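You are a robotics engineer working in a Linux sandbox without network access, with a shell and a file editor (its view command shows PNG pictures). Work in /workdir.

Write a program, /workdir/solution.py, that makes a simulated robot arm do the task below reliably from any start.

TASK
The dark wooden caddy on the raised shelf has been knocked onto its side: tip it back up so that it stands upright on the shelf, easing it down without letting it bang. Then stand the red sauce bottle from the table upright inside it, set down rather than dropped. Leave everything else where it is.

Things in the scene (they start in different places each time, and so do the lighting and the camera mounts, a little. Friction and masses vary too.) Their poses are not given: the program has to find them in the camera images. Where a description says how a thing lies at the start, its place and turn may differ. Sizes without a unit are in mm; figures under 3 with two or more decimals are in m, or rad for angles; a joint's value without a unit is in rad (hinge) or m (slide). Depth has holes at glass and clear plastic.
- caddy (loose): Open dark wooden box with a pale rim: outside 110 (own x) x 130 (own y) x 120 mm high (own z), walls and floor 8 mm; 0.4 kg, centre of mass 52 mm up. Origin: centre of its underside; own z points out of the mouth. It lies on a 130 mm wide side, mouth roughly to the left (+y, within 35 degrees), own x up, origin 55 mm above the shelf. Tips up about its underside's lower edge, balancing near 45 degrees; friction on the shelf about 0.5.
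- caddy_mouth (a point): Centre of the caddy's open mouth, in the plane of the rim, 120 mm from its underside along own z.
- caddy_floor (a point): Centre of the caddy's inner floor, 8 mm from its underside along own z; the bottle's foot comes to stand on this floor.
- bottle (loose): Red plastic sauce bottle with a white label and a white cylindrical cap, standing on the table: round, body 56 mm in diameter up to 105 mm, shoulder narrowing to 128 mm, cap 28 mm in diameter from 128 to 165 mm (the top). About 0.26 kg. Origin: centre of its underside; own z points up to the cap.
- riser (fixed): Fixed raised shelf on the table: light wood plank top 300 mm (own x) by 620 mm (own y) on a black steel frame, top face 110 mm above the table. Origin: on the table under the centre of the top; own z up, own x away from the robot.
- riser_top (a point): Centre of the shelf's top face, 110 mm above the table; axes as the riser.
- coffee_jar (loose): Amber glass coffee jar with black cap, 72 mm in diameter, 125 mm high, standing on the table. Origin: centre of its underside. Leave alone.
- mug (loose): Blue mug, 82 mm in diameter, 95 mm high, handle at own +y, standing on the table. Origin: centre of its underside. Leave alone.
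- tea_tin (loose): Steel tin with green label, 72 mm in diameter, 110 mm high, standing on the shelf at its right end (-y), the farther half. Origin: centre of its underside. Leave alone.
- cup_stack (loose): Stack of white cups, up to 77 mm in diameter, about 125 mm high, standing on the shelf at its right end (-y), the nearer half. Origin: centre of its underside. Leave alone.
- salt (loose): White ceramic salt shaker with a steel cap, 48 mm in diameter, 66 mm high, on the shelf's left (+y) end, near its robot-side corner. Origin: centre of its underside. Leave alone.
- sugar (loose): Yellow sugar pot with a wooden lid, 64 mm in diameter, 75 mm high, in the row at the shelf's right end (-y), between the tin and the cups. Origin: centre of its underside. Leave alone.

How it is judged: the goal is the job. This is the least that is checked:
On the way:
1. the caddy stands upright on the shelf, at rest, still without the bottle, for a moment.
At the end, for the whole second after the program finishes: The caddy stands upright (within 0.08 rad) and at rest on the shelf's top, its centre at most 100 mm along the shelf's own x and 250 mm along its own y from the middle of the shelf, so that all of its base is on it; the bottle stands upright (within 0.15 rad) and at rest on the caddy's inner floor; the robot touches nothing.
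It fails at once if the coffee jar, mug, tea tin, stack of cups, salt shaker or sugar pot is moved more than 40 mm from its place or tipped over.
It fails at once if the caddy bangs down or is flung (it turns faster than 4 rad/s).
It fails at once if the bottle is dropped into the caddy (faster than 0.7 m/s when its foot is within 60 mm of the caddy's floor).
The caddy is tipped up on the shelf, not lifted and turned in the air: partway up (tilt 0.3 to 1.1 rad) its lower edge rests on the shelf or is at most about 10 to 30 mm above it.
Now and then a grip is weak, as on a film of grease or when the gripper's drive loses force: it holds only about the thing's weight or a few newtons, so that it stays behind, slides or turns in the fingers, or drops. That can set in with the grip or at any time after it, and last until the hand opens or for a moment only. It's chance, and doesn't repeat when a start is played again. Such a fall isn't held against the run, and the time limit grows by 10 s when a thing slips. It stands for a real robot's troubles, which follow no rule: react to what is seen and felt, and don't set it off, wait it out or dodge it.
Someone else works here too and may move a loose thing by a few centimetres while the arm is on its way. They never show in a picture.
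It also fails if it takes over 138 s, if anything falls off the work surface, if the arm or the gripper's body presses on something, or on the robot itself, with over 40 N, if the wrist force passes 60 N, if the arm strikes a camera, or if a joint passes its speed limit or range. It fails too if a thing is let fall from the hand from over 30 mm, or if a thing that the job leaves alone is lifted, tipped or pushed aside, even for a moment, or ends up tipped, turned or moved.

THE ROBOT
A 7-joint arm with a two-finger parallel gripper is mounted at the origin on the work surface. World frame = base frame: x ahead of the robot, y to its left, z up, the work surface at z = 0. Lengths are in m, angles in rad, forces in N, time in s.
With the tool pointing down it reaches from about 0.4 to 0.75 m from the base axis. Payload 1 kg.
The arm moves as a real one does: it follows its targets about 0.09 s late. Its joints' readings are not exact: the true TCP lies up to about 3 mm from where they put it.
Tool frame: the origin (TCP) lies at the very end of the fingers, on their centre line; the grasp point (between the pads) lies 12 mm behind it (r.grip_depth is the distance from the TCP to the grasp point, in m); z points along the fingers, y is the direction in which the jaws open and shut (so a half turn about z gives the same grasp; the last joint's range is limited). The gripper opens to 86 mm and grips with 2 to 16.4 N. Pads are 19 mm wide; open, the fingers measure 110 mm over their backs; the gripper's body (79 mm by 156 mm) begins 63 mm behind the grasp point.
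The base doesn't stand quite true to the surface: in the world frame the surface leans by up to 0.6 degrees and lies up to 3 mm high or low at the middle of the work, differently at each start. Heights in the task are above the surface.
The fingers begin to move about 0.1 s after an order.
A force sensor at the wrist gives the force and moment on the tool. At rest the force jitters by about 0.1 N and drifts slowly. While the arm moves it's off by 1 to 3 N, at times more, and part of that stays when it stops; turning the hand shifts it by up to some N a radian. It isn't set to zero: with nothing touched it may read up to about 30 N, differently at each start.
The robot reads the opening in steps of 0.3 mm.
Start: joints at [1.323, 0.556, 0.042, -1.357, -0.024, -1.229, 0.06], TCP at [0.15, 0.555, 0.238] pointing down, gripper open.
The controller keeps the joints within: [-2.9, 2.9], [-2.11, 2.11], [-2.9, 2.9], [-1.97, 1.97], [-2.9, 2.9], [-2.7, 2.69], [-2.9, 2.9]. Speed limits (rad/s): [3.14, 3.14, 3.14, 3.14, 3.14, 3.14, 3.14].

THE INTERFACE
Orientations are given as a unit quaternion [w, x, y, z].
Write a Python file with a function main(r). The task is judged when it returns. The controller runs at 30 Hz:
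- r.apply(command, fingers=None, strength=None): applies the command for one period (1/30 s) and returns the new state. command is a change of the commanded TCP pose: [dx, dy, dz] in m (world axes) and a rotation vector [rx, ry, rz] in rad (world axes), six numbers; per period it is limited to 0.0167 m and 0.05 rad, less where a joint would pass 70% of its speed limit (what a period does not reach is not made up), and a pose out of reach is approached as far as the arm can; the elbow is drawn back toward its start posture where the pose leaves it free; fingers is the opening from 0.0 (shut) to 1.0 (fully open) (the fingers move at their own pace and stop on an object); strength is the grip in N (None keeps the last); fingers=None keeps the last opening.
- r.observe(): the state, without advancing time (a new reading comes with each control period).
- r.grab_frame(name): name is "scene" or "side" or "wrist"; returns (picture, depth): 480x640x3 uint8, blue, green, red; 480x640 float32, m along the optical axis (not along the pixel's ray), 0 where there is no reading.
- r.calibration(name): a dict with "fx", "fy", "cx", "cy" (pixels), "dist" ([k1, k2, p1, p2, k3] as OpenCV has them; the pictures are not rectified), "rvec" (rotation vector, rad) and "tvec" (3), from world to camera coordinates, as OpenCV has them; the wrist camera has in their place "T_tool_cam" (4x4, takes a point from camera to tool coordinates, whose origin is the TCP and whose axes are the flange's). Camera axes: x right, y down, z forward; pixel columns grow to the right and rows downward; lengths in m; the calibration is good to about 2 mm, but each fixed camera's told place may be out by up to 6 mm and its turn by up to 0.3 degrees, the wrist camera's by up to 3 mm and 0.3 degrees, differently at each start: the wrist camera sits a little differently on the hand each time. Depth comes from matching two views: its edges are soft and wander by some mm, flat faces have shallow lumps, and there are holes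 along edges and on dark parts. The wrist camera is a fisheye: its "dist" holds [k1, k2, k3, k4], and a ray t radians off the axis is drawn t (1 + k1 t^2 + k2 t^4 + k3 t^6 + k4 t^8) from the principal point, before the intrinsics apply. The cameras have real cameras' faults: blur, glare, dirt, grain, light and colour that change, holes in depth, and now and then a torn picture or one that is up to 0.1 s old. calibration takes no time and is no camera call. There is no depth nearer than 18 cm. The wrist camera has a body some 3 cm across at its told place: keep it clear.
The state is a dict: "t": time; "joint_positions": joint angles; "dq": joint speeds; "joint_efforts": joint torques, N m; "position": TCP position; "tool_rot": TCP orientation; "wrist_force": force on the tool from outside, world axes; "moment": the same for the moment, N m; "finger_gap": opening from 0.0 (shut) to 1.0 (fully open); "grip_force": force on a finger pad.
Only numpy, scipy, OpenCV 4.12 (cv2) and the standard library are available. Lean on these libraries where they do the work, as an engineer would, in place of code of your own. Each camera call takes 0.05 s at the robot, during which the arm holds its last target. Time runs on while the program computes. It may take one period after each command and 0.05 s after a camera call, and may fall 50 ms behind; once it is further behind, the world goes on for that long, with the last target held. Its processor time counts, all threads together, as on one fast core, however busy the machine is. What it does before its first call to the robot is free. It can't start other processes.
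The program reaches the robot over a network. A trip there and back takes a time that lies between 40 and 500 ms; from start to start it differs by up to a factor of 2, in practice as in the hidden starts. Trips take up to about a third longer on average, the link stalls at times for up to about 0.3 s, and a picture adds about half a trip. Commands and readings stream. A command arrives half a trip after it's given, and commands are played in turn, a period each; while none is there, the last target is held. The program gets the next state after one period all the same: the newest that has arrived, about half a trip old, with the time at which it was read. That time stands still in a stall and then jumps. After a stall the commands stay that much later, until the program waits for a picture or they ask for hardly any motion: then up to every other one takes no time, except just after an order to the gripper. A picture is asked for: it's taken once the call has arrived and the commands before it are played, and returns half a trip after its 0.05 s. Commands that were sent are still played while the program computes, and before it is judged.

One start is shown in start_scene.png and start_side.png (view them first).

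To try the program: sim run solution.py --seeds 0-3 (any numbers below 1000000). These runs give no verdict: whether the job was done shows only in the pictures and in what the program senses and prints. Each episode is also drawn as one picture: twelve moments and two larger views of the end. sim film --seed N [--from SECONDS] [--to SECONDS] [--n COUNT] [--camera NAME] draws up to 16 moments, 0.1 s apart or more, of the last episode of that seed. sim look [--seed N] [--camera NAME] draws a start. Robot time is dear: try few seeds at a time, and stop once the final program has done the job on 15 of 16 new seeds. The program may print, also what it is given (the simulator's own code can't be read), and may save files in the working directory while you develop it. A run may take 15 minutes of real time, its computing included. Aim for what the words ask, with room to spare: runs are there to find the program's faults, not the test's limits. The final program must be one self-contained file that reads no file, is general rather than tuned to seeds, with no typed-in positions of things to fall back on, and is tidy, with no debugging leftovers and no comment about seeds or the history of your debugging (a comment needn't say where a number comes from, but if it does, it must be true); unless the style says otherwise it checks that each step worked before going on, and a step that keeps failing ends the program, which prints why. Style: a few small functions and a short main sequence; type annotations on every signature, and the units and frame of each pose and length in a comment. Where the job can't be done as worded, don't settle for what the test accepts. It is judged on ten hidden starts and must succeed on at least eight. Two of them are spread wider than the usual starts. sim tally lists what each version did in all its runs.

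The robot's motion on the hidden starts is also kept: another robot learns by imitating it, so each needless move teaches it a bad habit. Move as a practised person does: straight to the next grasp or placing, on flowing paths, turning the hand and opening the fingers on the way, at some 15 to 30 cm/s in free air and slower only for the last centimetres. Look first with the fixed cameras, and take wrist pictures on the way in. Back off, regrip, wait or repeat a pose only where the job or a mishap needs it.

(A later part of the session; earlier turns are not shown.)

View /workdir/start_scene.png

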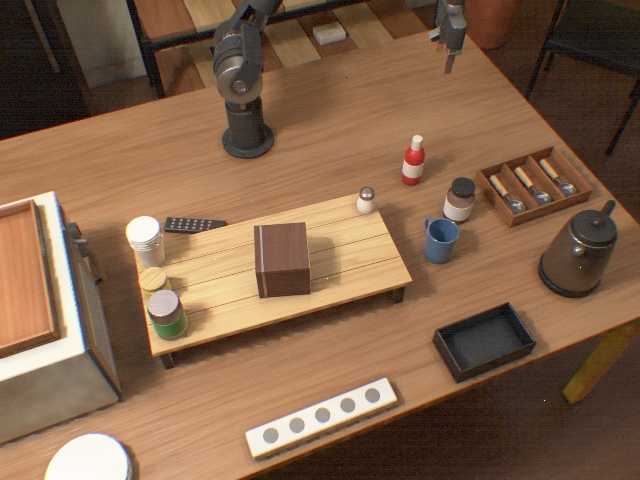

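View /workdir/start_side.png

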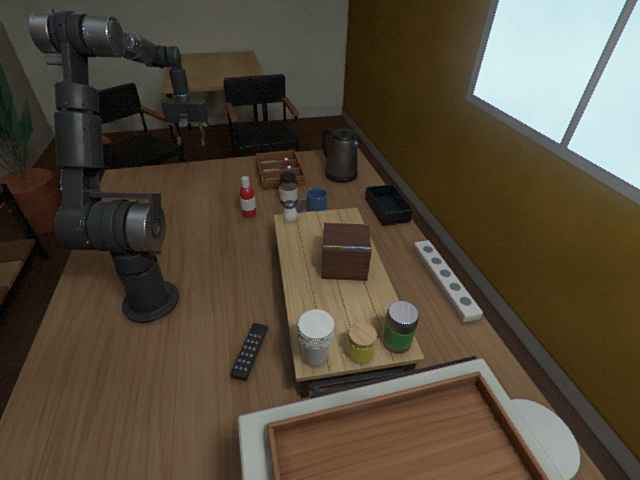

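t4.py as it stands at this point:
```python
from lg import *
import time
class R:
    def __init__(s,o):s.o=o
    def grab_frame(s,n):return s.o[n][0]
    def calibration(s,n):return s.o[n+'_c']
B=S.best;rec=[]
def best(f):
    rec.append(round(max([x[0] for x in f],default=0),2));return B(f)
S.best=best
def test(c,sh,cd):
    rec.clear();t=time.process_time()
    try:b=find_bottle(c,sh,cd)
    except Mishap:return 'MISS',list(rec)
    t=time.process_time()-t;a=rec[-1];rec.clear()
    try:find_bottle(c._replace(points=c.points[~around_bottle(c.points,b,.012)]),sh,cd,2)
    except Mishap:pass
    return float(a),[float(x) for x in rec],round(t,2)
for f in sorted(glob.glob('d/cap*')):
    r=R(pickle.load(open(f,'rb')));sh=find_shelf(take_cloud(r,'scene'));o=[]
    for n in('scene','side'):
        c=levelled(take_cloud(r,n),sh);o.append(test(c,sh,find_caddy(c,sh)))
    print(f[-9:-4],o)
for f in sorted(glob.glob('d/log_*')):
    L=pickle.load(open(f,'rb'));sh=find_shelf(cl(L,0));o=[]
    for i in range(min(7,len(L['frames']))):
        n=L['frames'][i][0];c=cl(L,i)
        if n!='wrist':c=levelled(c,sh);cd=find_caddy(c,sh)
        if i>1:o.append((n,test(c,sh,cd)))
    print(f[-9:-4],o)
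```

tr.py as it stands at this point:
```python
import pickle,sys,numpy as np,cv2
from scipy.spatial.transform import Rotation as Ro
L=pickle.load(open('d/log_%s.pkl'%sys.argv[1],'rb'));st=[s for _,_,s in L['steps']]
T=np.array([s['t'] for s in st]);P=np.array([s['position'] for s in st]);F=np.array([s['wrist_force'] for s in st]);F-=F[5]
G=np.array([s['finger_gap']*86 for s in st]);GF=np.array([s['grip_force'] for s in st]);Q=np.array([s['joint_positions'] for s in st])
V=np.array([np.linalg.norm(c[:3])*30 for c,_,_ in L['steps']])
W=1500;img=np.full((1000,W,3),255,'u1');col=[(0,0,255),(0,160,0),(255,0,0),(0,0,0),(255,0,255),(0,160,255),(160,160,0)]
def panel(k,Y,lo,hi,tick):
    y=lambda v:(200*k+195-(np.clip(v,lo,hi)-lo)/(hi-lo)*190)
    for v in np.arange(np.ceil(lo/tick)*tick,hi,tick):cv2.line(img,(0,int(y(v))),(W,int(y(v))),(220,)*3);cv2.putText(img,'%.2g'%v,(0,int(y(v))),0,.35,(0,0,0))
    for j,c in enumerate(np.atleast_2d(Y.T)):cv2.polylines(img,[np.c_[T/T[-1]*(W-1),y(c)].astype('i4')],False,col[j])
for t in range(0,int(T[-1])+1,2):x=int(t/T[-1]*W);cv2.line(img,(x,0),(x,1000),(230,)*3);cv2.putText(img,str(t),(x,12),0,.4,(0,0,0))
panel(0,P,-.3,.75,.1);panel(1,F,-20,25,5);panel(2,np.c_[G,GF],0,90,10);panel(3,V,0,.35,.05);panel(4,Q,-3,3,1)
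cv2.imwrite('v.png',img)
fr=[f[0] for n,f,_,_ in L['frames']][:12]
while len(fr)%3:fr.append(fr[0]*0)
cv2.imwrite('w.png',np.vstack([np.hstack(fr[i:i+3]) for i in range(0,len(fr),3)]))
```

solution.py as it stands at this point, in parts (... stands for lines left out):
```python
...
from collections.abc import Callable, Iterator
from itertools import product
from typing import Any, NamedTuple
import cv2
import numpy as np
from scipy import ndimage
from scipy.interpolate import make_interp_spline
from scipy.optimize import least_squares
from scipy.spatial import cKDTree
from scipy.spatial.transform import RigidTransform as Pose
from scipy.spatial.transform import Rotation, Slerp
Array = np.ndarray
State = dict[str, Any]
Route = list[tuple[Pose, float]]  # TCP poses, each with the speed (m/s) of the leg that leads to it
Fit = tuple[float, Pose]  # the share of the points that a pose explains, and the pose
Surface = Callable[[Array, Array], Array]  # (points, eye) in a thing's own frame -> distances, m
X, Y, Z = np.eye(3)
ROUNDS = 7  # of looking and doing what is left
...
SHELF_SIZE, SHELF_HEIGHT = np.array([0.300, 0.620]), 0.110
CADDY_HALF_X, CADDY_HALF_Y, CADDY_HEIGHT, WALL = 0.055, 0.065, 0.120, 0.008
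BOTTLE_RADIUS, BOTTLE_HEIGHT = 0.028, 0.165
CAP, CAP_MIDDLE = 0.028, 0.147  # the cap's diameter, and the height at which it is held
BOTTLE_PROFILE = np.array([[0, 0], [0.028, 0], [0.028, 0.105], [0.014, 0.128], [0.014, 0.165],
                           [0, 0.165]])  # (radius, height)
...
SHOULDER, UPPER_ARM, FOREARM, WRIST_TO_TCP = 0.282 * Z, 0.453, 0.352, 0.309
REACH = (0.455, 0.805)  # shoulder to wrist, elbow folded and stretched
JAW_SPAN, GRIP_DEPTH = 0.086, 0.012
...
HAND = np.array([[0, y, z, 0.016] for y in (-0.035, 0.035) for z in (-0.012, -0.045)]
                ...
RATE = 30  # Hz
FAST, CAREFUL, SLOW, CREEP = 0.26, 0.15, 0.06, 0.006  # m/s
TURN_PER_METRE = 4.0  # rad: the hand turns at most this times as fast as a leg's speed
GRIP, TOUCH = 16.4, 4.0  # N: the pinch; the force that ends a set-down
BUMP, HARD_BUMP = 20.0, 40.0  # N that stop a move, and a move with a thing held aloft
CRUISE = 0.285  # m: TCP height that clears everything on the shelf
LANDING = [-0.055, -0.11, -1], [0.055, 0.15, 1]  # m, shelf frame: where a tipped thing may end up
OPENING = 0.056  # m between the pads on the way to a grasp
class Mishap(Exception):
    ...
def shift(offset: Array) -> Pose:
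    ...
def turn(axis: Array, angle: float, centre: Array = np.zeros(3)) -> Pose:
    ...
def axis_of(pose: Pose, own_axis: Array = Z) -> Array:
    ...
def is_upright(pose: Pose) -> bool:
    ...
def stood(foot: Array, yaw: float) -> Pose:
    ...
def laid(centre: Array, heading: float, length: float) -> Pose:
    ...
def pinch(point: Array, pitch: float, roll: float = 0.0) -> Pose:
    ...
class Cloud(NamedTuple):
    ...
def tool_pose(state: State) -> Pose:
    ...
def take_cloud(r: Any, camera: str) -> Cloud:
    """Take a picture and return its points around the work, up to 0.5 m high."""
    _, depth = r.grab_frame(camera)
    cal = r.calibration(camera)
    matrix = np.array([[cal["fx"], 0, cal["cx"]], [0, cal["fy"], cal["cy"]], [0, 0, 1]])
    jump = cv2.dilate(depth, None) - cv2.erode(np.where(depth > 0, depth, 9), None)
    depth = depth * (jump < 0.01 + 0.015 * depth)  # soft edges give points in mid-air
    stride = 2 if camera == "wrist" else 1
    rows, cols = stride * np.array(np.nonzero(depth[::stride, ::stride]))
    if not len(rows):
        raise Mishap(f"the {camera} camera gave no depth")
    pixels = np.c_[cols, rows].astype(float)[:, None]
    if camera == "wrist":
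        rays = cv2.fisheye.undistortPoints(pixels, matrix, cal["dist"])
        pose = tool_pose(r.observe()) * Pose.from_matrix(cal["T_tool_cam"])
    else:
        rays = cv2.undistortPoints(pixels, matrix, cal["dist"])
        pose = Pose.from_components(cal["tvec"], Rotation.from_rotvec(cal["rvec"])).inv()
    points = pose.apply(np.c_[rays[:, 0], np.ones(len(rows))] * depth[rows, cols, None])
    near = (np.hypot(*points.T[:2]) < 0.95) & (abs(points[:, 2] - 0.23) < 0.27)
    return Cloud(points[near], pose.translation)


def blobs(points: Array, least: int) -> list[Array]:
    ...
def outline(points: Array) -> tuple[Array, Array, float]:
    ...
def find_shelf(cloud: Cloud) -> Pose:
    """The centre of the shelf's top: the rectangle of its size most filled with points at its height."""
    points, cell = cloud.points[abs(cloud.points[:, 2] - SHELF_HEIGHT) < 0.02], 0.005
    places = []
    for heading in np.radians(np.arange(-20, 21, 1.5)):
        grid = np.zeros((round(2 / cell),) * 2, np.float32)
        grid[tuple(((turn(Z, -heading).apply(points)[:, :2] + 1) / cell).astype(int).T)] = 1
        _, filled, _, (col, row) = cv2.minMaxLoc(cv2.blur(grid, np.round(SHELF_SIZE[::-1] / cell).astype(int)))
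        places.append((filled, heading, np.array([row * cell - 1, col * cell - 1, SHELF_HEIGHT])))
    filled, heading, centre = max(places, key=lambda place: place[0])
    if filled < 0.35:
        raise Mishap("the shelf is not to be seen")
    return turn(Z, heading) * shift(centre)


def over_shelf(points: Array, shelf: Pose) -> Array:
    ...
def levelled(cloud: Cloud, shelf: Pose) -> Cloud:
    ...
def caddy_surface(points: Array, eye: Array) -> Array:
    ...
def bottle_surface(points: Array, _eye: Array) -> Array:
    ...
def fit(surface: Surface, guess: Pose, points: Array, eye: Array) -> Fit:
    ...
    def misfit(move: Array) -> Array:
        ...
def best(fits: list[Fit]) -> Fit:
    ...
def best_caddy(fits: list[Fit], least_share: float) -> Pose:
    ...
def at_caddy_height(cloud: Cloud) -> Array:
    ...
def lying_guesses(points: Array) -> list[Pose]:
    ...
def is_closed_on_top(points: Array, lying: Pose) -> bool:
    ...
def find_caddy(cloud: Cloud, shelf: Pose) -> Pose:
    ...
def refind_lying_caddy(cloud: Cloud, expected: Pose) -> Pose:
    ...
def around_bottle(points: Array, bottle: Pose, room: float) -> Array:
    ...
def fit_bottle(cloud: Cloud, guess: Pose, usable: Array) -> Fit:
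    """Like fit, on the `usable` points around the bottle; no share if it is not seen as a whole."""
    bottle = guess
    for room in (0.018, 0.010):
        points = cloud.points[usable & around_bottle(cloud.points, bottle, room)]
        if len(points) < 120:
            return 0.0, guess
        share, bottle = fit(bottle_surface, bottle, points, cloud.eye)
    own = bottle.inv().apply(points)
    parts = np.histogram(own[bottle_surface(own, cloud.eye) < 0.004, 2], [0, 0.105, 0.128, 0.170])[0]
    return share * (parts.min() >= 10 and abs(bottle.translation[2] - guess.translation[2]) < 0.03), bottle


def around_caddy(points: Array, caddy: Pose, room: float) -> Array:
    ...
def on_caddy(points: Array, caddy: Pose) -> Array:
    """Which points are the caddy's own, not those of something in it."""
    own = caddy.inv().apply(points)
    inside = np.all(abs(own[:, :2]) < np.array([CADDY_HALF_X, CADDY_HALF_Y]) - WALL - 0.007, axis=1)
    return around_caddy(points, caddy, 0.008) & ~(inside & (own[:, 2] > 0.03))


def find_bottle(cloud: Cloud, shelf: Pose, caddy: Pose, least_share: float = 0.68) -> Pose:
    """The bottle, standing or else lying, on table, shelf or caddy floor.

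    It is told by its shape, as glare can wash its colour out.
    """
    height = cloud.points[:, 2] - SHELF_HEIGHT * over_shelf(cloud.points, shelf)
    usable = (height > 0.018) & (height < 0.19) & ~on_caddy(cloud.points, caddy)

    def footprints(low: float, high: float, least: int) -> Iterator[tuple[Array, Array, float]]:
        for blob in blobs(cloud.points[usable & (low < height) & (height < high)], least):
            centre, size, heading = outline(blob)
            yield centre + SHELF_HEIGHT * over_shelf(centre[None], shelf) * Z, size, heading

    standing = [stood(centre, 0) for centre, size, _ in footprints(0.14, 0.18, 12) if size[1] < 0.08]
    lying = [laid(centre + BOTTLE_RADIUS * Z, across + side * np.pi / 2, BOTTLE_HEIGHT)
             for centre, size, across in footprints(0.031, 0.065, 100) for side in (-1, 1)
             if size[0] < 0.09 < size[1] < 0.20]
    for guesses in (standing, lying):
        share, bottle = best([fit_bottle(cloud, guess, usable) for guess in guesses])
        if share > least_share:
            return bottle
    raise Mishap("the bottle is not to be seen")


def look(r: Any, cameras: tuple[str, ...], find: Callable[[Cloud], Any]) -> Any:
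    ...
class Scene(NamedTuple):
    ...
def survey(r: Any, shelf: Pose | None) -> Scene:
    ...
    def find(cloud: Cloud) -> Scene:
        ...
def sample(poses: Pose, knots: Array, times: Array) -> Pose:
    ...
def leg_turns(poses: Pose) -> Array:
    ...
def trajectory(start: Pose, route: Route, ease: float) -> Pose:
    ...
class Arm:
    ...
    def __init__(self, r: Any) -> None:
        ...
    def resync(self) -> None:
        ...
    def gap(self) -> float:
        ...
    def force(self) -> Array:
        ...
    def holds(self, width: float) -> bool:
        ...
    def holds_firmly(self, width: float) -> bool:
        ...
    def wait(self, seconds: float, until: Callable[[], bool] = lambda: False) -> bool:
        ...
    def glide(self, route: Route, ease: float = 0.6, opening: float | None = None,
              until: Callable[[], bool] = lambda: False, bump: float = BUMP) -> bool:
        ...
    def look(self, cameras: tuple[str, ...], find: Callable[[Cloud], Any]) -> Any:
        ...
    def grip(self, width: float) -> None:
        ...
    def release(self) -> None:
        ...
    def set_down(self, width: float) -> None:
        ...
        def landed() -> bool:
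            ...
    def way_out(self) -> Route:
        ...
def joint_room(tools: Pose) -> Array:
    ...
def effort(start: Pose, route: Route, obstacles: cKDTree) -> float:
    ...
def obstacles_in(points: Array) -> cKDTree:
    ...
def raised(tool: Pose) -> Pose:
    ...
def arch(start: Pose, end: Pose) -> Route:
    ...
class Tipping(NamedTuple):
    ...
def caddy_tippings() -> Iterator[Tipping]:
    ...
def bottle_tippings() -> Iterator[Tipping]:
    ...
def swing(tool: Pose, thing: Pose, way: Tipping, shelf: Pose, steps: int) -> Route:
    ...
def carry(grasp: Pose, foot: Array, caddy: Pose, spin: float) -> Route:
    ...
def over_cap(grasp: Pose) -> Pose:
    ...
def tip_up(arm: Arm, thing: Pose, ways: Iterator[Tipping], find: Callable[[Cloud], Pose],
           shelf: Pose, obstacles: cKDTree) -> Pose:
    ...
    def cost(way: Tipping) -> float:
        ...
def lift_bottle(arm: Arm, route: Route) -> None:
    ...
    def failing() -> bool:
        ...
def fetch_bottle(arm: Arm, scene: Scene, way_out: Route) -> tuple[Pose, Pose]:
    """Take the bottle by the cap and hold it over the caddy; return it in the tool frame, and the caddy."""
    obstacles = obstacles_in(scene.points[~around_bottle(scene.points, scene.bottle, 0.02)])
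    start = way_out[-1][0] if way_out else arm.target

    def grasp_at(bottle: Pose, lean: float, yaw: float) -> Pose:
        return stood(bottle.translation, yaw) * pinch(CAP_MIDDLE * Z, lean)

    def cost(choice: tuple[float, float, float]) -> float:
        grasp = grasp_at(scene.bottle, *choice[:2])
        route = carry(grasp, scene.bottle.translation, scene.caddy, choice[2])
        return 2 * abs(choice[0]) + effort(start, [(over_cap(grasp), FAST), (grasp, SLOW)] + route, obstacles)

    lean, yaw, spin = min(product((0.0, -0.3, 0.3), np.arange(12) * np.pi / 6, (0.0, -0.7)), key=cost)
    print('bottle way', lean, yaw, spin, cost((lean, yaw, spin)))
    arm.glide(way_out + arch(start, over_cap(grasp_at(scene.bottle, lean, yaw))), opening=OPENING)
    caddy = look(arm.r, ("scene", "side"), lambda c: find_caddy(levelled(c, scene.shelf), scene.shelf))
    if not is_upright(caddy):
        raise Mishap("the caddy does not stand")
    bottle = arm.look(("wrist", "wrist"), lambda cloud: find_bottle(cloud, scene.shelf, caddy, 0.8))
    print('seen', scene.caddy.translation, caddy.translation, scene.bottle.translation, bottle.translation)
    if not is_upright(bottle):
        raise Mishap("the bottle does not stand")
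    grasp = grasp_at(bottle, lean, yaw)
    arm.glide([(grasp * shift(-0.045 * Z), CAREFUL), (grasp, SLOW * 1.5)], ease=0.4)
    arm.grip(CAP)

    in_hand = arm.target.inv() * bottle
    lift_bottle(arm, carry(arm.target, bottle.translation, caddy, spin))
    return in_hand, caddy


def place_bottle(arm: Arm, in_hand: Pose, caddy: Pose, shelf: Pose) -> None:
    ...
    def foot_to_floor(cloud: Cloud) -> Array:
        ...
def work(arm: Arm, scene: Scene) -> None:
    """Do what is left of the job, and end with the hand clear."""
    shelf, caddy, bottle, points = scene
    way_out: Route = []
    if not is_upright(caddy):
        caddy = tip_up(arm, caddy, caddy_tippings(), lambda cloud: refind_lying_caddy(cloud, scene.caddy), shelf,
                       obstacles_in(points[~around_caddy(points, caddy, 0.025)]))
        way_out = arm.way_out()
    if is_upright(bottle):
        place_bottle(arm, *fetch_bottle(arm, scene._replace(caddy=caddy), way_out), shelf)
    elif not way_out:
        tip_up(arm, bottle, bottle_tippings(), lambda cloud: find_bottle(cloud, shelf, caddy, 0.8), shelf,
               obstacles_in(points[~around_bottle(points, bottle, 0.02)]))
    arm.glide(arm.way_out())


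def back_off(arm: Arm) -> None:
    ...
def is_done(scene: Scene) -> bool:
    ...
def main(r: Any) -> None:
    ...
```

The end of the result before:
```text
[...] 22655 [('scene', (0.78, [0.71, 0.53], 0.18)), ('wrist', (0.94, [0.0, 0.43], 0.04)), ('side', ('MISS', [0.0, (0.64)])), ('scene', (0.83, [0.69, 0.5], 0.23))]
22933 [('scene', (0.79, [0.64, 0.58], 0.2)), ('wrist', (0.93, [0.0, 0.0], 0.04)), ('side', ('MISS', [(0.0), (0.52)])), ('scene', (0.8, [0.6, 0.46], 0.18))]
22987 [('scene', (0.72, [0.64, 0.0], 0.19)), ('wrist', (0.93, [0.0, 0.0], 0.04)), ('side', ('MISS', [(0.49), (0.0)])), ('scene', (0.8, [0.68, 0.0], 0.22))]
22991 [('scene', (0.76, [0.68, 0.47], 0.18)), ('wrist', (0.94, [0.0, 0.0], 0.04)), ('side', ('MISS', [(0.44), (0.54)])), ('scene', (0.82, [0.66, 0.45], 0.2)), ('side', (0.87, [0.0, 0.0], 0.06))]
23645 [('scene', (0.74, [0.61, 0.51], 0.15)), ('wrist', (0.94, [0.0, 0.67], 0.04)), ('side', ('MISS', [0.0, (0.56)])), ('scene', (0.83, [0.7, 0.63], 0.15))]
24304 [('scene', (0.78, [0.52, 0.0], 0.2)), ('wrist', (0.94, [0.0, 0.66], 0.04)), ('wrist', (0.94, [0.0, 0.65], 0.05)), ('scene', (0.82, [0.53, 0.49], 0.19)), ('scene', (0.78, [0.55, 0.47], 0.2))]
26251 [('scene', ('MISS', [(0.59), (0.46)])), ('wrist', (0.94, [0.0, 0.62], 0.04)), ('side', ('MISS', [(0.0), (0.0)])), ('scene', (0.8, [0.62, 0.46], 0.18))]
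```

```bash
cd /workdir; sed -i 's/\[0, 0.105, 0.128, 0.170\]/[0, 0.128, 0.170]/' solution.py; cat > t5.py <<'E'
exec(open('t4.py').read().split('B=S.best')[0])
FB=S.fit_bottle
def fb(c,g,u):
    x=FB(c,g,u)
    if x[0]>.58:print('   ',n,round(x[0],2),is_upright(g),x[1].translation,x[1].translation[2]-g.translation[2])
    return x
S.fit_bottle=fb
for f in sorted(glob.glob('d/cap*'))[::2]:
    r=R(pickle.load(open(f,'rb')));sh=find_shelf(take_cloud(r,'scene'));print(sh.translation)
    for n in('scene','side'):
        c=levelled(take_cloud(r,n),sh)
        try:find_bottle(c,sh,find_caddy(c,sh),2)
        except Mishap:pass
E
OMP_NUM_THREADS=1 python3 t5.py
```

```text
[ 0.5811 -0.0599  0.11  ]
    scene 0.75 True [ 0.5111  0.4014 -0.0005] -0.0005247793017211724
    scene 0.64 True [0.7625 0.5777 0.0241] 0.024149527117301457
    side 0.7 True [ 0.5149  0.4021 -0.003 ] -0.002996042924142882
[ 0.4569 -0.055   0.11  ]
    scene 0.76 True [0.452  0.361  0.0064] 0.006434694704293921
    scene 0.68 True [0.7599 0.5788 0.0226] 0.022605736066294575
    side 0.74 True [0.4526 0.3528 0.0117] 0.011742517470465981
[ 0.4983 -0.0574  0.11  ]
    scene 0.78 True [0.5258 0.3457 0.001 ] 0.0010188651386092151
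    scene 0.58 True [0.7636 0.5759 0.0182] 0.018188747512595096
    side 0.72 True [ 0.5272  0.3521 -0.0011] -0.0011175470321579612
[ 0.5392 -0.0947  0.11  ]
    scene 0.78 True [0.5101 0.3343 0.0039] 0.003916492595373496
    scene 0.64 True [0.7649 0.5818 0.006 ] 0.006018137558479026
    side 0.72 True [0.5021 0.3321 0.0038] 0.003830765187159105
    side 0.58 False [0.5846 0.6209 0.0317] 0.00366093379838282
[ 0.5519 -0.031   0.11  ]
    scene 0.7 True [0.4888 0.3746 0.0019] 0.0019223130509879948
    scene 0.72 True [0.768  0.5759 0.0138] 0.013832722214838786
    side 0.69 True [0.4828 0.3675 0.001 ] 0.0010324231012413109
[ 0.6466 -0.0837  0.11  ]
    scene 0.8 True [0.5573 0.3392 0.0017] 0.001746109205650503
    scene 0.66 True [0.7595 0.5812 0.0144] 0.014420373457703565
    side 0.71 True [0.5592 0.3296 0.0034] 0.0033927936504078928
[ 0.4833 -0.1247  0.11  ]
    scene 0.84 True [0.6585 0.2484 0.0052] 0.0052204371908813225
    scene 0.74 True [0.7655 0.5838 0.0202] 0.020220216940428276
    side 0.73 True [0.6504 0.2479 0.0074] 0.007360918314959879
[ 0.6139 -0.1304  0.11  ]
    scene 0.71 True [0.4541 0.3493 0.0044] 0.00439076374657358
    scene 0.64 True [0.7597 0.5765 0.013 ] 0.013002632708716808
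    side 0.74 True [0.454  0.3442 0.0035] 0.003478062566301114
[ 0.5415 -0.0732  0.11  ]
    scene 0.72 True [0.373  0.4517 0.0007] 0.0007447312123958727
    scene 0.64 True [0.7553 0.5801 0.0202] 0.020179073512373972
    side 0.66 True [0.3842 0.4462 0.005 ] 0.004991680128526345
[ 0.4796 -0.0442  0.11  ]
    scene 0.75 True [0.4816 0.3309 0.002 ] 0.002027940839112644
    scene 0.67 True [0.7651 0.5749 0.0207] 0.020746014516943866
    side 0.77 True [0.4767 0.3227 0.0003] 0.00028604818567207847
[ 0.4844 -0.0463  0.11  ]
    scene 0.78 True [0.536  0.3399 0.0091] 0.009084041589554313
    scene 0.77 True [0.7588 0.5845 0.0292] 0.029209183735762097
    side 0.75 True [ 0.5359  0.3358 -0.0011] -0.0011336399872497209
[ 0.6074 -0.0862  0.11  ]
    scene 0.71 True [0.4394 0.3722 0.0038] 0.003770121922923971
    scene 0.73 True [ 0.7641  0.5827 -0.0052] -0.005160175693711908
    side 0.7 True [ 0.4352  0.3633 -0.0037] -0.00372793423079747
[0.5436 0.0177 0.11  ]
    scene 0.74 True [0.5255 0.4384 0.0064] 0.0064172866286232024
    scene 0.6 True [0.7597 0.5838 0.0233] 0.023269881217723512
    side 0.63 True [0.52   0.4352 0.009 ] 0.008991072488357739
[ 0.5794 -0.0751  0.11  ]
    scene 0.78 True [ 0.5735  0.3137 -0.0038] -0.003795292756707876
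    scene 0.61 True [0.7638 0.5776 0.0174] 0.017372480947667104
    side 0.72 True [ 0.5714  0.3122 -0.0038] -0.0037768339308095773
```

```bash
cd /workdir; python3 - <<'E'
s=open('solution.py').read()
def rep(a,b):
    global s
    assert s.count(a)==1,a
    s=s.replace(a,b)
rep('np.hypot(*points.T[:2]) < 0.95','np.hypot(*points.T[:2]) < VIEW_RADIUS')
rep('round(2 / cell)','round(2 * VIEW_RADIUS / cell)')
rep('[:, :2] + 1) / cell','[:, :2] + VIEW_RADIUS) / cell')
rep('np.array([row * cell - 1, col * cell - 1, SHELF_HEIGHT])','np.r_[np.array([row, col]) * cell - VIEW_RADIUS, SHELF_HEIGHT]')
rep('''            yield centre + SHELF''','''            if 0.2 < np.linalg.norm(centre) < 0.9:
                yield centre + SHELF''')
rep('least_share: float = 0.68','least_share: float = 0.6')
s=s.replace('caddy, 0.8)','caddy, 0.85)')
rep('RATE = 30','VIEW_RADIUS = 1.1  # m from the base, beyond which nothing is looked at\nRATE = 30')
open('solution.py','w').write(s)
E
OMP_NUM_THREADS=1 python3 t4.py | sed 's/np.float64//g'
cat > lay.txt <<'E'


# ---- harness: lay the bottle down gently first
_job = main
def main(r):
    import random
    arm = Arm(r); sc = survey(r, None); b = sc.bottle.translation
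    ob = obstacles_in(sc.points[~around_bottle(sc.points, sc.bottle, 0.02)])
    def plan(b, yaw, roll):
        B = stood(b, yaw); g = B * pinch(CAP_MIDDLE * Z, 0.85, roll)
        piv = B.apply(-BOTTLE_RADIUS * X)
        return B, g, [(shift(0.001*Z*s) * turn(axis_of(B, Y), -s * np.pi / 2, piv) * g, CAREFUL) for s in np.linspace(.1, 1, 10)]
    def cost(c):
        B, g, sw = plan(b, *c)
        body = np.array([B.apply([-d, 0, .04]) for d in (.06, .1, .15, .19)])
        return .2*effort(arm.target, [(over_cap(g), FAST), (g, FAST)] + sw[2::3], ob) + 100 * max(0, .05 - ob.query(body)[0].min())
    c = min(product(np.arange(16) * np.pi / 8, (0, np.pi)), key=cost); print('lay', c, cost(c))
    arm.glide(arch(arm.target, over_cap(plan(b, *c)[1])), opening=OPENING); arm.wait(1)
    b = arm.look(('wrist',) * 2, lambda cl: find_bottle(cl, sc.shelf, sc.caddy, .8)).translation
    B, g, sw = plan(b, *c)
    arm.glide([(g * shift(-.04 * Z), CAREFUL), (g, SLOW)]); arm.grip(CAP); arm.glide(sw); arm.set_down(CAP); back_off(arm)
    print('laid', r.observe()['t'])
    _job(r)
E
cat solution.py lay.txt rec.txt > rec.py; sim run rec.py --seeds 2,26,30 | grep -v drawn
```

```text
21905 [(0.75, [0.0, 0.0], 0.12), (0.7, [0.0, 0.58], 0.05)]
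22210 [(0.74, [0.52, 0.0], 0.14), (0.71, [0.0, 0.57], 0.05)]
22991 [(0.76, [0.41, 0.0], 0.19), (0.74, [0.0, 0.56], 0.06)]
25105 [(0.73, [0.0, 0.0], 0.16), (0.69, [0.0, 0.49], 0.05)]
19238 [(0.78, [0.0, 0.0], 0.16), (0.72, [0.0, 0.0], 0.05)]
19261 [(0.74, [0.0, 0.0], 0.15), (0.74, [0.0, 0.0], 0.05)]
20108 [(0.78, [0.0, 0.0], 0.18), (0.72, [0.0, 0.58], 0.06)]
20584 [(0.77, [0.0, 0.0], 0.15), (0.68, [0.0, 0.0], 0.05)]
20618 [(0.7, [0.0, 0.64], 0.15), (0.69, [0.0, 0.0], 0.05)]
21067 [(0.74, [0.0, 0.66], 0.17), (0.68, [0.0, 0.0], 0.05)]
21122 [(0.8, [0.0, 0.0], 0.11), (0.71, [0.0, 0.0], 0.05)]
21841 [(0.73, [0.0, 0.0], 0.15), (0.67, [0.0, 0.53], 0.05)]
22349 [(0.84, [0.0, 0.0], 0.14), (0.73, [0.0, 0.52], 0.05)]
22510 [(0.81, [0.0, 0.0], 0.11), (0.67, [0.0, 0.53], 0.06)]
22517 [(0.71, [0.0, 0.0], 0.12), (0.74, [0.0, 0.55], 0.06)]
22655 [(0.78, [0.0, 0.0], 0.14), (0.71, [0.0, 0.49], 0.05)]
22671 [(0.72, [0.0, 0.0], 0.16), (0.66, [0.0, 0.58], 0.06)]
23428 [(0.77, [0.0, 0.0], 0.12), (0.65, [0.0, 0.55], 0.05)]
23454 [(0.75, [0.0, 0.0], 0.14), (0.77, [0.0, 0.51], 0.05)]
23717 [(0.74, [0.0, 0.64], 0.17), (0.66, [0.0, 0.53], 0.06)]
24111 [(0.78, [0.0, 0.0], 0.19), (0.75, [0.0, 0.0], 0.05)]
24378 [(0.79, [0.0, 0.0], 0.12), (0.68, [0.0, 0.0], 0.05)]
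24692 [(0.71, [0.0, 0.0], 0.11), (0.7, [0.0, 0.0], 0.06)]
24885 [(0.73, [0.0, 0.0], 0.14), (0.72, [0.0, 0.0], 0.05)]
25305 [(0.74, [0.5, 0.0], 0.14), (0.63, [0.0, 0.49], 0.06)]
25468 [(0.76, [0.52, 0.0], 0.15), (0.74, [0.0, 0.56], 0.06)]
26251 [(0.78, [0.0, 0.0], 0.16), (0.72, [0.0, 0.49], 0.06)]
26901 [(0.78, [0.0, 0.0], 0.15), (0.75, [0.0, 0.0], 0.05)]
19988 [('scene', (0.78, [0.0, 0.0], 0.15)), ('wrist', (0.94, [0.0, 0.0], 0.04)), ('side', ('MISS', [(0.0), (0.0)])), ('scene', (0.77, [0.0, 0.0], 0.11))]
21122 [('scene', (0.75, [0.0, 0.68], 0.14)), ('wrist', (0.92, [0.0, 0.64], 0.04)), ('side', ('MISS', [(0.0), 0])), ('scene', (0.79, [0.0, 0.0], 0.15)), ('wrist', (0.97, [0.0, 0.0], 0.03))]
22210 [('scene', (0.76, [0.0, 0.0], 0.16)), ('wrist', (0.94, [0.0, 0.64], 0.04)), ('wrist', (0.94, [0.0, 0.0], 0.04)), ('scene', (0.74, [0.0, 0.0], 0.13)), ('scene', (0.75, [0.0, 0.0], 0.16))]
22217 [('scene', (0.76, [0.0, 0.0], 0.15)), ('wrist', (0.93, [0.0, 0.0], 0.04)), ('side', ('MISS', [0.0, 0])), ('scene', (0.79, [0.0, 0.0], 0.14))]
22349 [('wrist', ('MISS', [0, 0])), ('scene', (0.82, [0.0, 0.0], 0.15)), ('wrist', (0.89, [0.0, 0.0], 0.04)), ('side', ('MISS', [(0.0), 0])), ('scene', (0.78, [0.0, 0.0], 0.15))]
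22510 [('scene', (0.8, [0.0, 0.0], 0.11)), ('wrist', (0.94, [0.0, 0.6], 0.03)), ('side', ('MISS', [(0.0), 0])), ('scene', (0.79, [0.0, 0.0], 0.14))]
22655 [('scene', (0.78, [0.0, 0.0], 0.14)), ('wrist', (0.94, [0.0, 0.43], 0.04)), ('side', ('MISS', [0.0, (0.55)])), ('scene', (0.83, [0.0, 0.0], 0.14))]
22933 [('scene', (0.79, [0.0, 0.58], 0.16)), ('wrist', (0.93, [0.0, 0.0], 0.04)), ('side', ('MISS', [(0.0), 0])), ('scene', (0.8, [0.0, 0.0], 0.15))]
22987 [('scene', (0.72, [0.0, 0.0], 0.14)), ('wrist', (0.93, [0.0, 0.0], 0.04)), ('side', ('MISS', [0.0, 0])), ('scene', (0.8, [0.0, 0.0], 0.17))]
22991 [('scene', (0.76, [0.0, 0.0], 0.16)), ('wrist', (0.94, [0.0, 0.0], 0.04)), ('side', ('MISS', [(0.0), (0.52)])), ('scene', (0.82, [0.0, 0.0], 0.15)), ('side', (0.87, [0.0, 0.0], 0.06))]
23645 [('scene', (0.74, [0.0, 0.0], 0.11)), ('wrist', (0.94, [0.0, 0.67], 0.04)), ('side', ('MISS', [0.0, 0])), ('scene', (0.83, [0.0, 0.0], 0.12))]
24304 [('scene', (0.78, [0.0, 0.0], 0.16)), ('wrist', (0.94, [0.0, 0.54], 0.04)), ('wrist', (0.94, [0.0, 0.53], 0.04)), ('scene', (0.82, [0.0, 0.0], 0.15)), ('scene', (0.78, [0.0, 0.0], 0.14))]
26251 [('scene', ('MISS', [(0.0), 0])), ('wrist', (0.94, [0.0, 0.62], 0.04)), ('side', ('MISS', [(0.0), 0])), ('scene', (0.8, [0.0, 0.0], 0.15))]
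seed 2: ran (71.36 s, 3.01 s of it while the program computed)
  peaks (forces smoothed over 0.04 s; joint_speed as a share of its limit): {'wrist_N': 23.85, 'joint_speed': 0.63}; upsets: ['bottle was moved 19 mm at 5.8 s']
  printed:
    log 22210
    lay (np.float64(5.105088062083414), 0) 2.9921694323385988
    laid 16.0167
    way [-0.0122 -0.061   0.0963] 0.0 8.292690702443371
    seen [ 0.622  -0.1197  0.1668] [ 0.6258 -0.1223  0.1619] [0.5338 0.8456 0.    ] [0.5201 0.8541 0.    ]
    way [-0.009   0.      0.1391] 0.0 19.220880518951013
    seen [0.3943 0.3619 0.0341] [0.387 0.36  0.027] [-0.4487  0.8937  0.    ] [-0.4257  0.9049 -0.    ]
    scene camera: the bottle is not to be seen
    bottle way 0.0 5.235987755982989 0.0 0.863343513170253
    seen [ 0.6027 -0.169   0.1086] [ 0.5983 -0.166   0.1086] [0.4166 0.3322 0.0063] [0.4103 0.3287 0.0007]
    53.4 s: the bottle slipped from the fingers
    bottle way 0.0 5.235987755982989 0.0 0.0018156355028461912
    seen [ 0.5984 -0.1662  0.1076] [ 0.5991 -0.1656  0.1067] [0.4112 0.3337 0.0072] [0.4084 0.3277 0.0006]
    held 0.7894086597514365 [ 0.6005 -0.1606  0.2685] [ 0.5991 -0.1656  0.2617] [ 0.602  -0.1685  0.1087]
    done: the bottle stands in the upright caddy
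seed 26: ran (65.36 s, 2.55 s of it while the program computed)
  peaks (forces smoothed over 0.04 s; joint_speed as a share of its limit): {'wrist_N': 14.86, 'joint_speed': 0.52}
  printed:
    log 21841
    lay (np.float64(5.890486225480862), 0) 1.2769100298402591
    laid 14.6833
    way [-0.0034  0.061   0.0952] 0.0 3.4202855465609874
    seen [ 0.465  -0.063   0.1646] [ 0.4625 -0.067   0.1635] [ 0.3008  0.9537 -0.    ] [0.3444 0.9388 0.    ]
    way [-0.009   0.      0.1391] 0.0 22.02358554470786
    seen [0.4049 0.5081 0.0277] [0.3999 0.5052 0.0238] [-0.9199  0.3921  0.    ] [-0.9197  0.3925  0.    ]
    scene camera: the bottle is not to be seen
    bottle way 0.3 3.141592653589793 0.0 20.66133589804968
    seen [ 0.4457 -0.1163  0.1083] [ 0.444  -0.1147  0.1102] [ 0.4233  0.4959 -0.0025] [ 0.422   0.4988 -0.0036]
    held 0.8151132760513636 [ 0.4429 -0.117   0.2757] [ 0.444  -0.1147  0.2652] [ 0.4424 -0.115   0.1093]
    done: the bottle stands in the upright caddy
seed 30: ran (77.03 s, 4.66 s of it while the program computed)
  peaks (forces smoothed over 0.04 s; joint_speed as a share of its limit): {'wrist_N': 22.28, 'joint_speed': 0.7}
  printed:
    log 23645
    lay (np.float64(5.890486225480862), 0) 1.090838532057061
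    laid 14.1583
    way [-0.0034 -0.061   0.0952] 0.0 3.5236335389554307
    seen [ 0.5847 -0.0597  0.1646] [ 0.5858 -0.0563  0.1624] [0.3989 0.917  0.    ] [0.4086 0.9127 0.    ]
    way [-0.0116  0.      0.1438] 0.0 14.502435033253555
    seen [0.4481 0.4211 0.0221] [0.4433 0.423  0.0204] [-0.8981  0.4399  0.    ] [-0.9217  0.3878  0.    ]
    scene camera: the bottle is not to be seen
    side camera: the bottle is not to be seen
    scene camera: the bottle is not to be seen
    43.3 s: the bottle is not to be seen
    scene camera: the bottle is not to be seen
    side camera: the bottle is not to be seen
    scene camera: the bottle is not to be seen
    47.6 s: the bottle is not to be seen
    scene camera: the bottle is not to be seen
    side camera: the bottle is not to be seen
    bottle way 0.0 3.665191429188092 0.0 14.221782191556702
    wrist camera: the bottle is not to be seen
    56.4 s: the bottle is not to be seen
    bottle way 0.0 3.665191429188092 0.0 0.0004287681374003192
    seen [ 0.5653 -0.1112  0.1099] [ 0.5656 -0.1114  0.1103] [ 0.4809  0.4069 -0.0035] [ 0.4785  0.4081 -0.0041]
    held 0.8129276354282989 [ 0.5676 -0.111   0.2704] [ 0.5656 -0.1114  0.2653] [ 0.5678 -0.1119  0.1085]
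    done: the bottle stands in the upright caddy
3 run
```

```bash
cd /workdir; python3 tr.py 22210; sim film --seed 30 --from 29 --to 58 --n 16 --camera scene
```

View /workdir/v.png

View /workdir/pics/part_30_0.png

```text
picture: /workdir/pics/part_1_30.png
```

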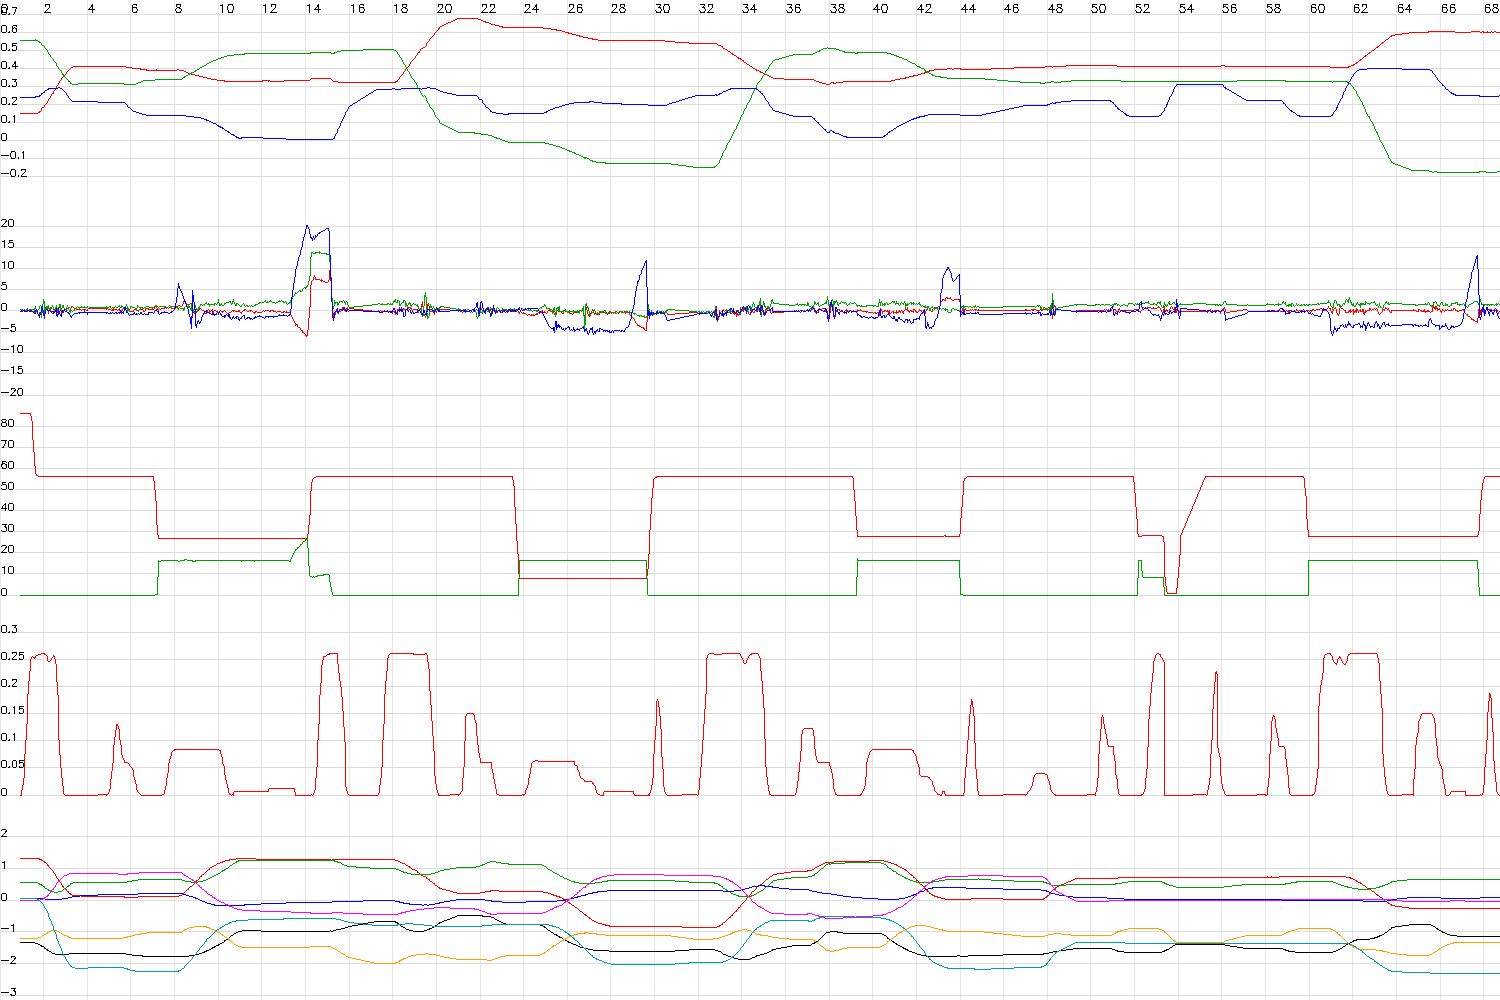

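```text
The path /workdir/pics/part_30_0.png does not exist. Please provide a valid path.
```

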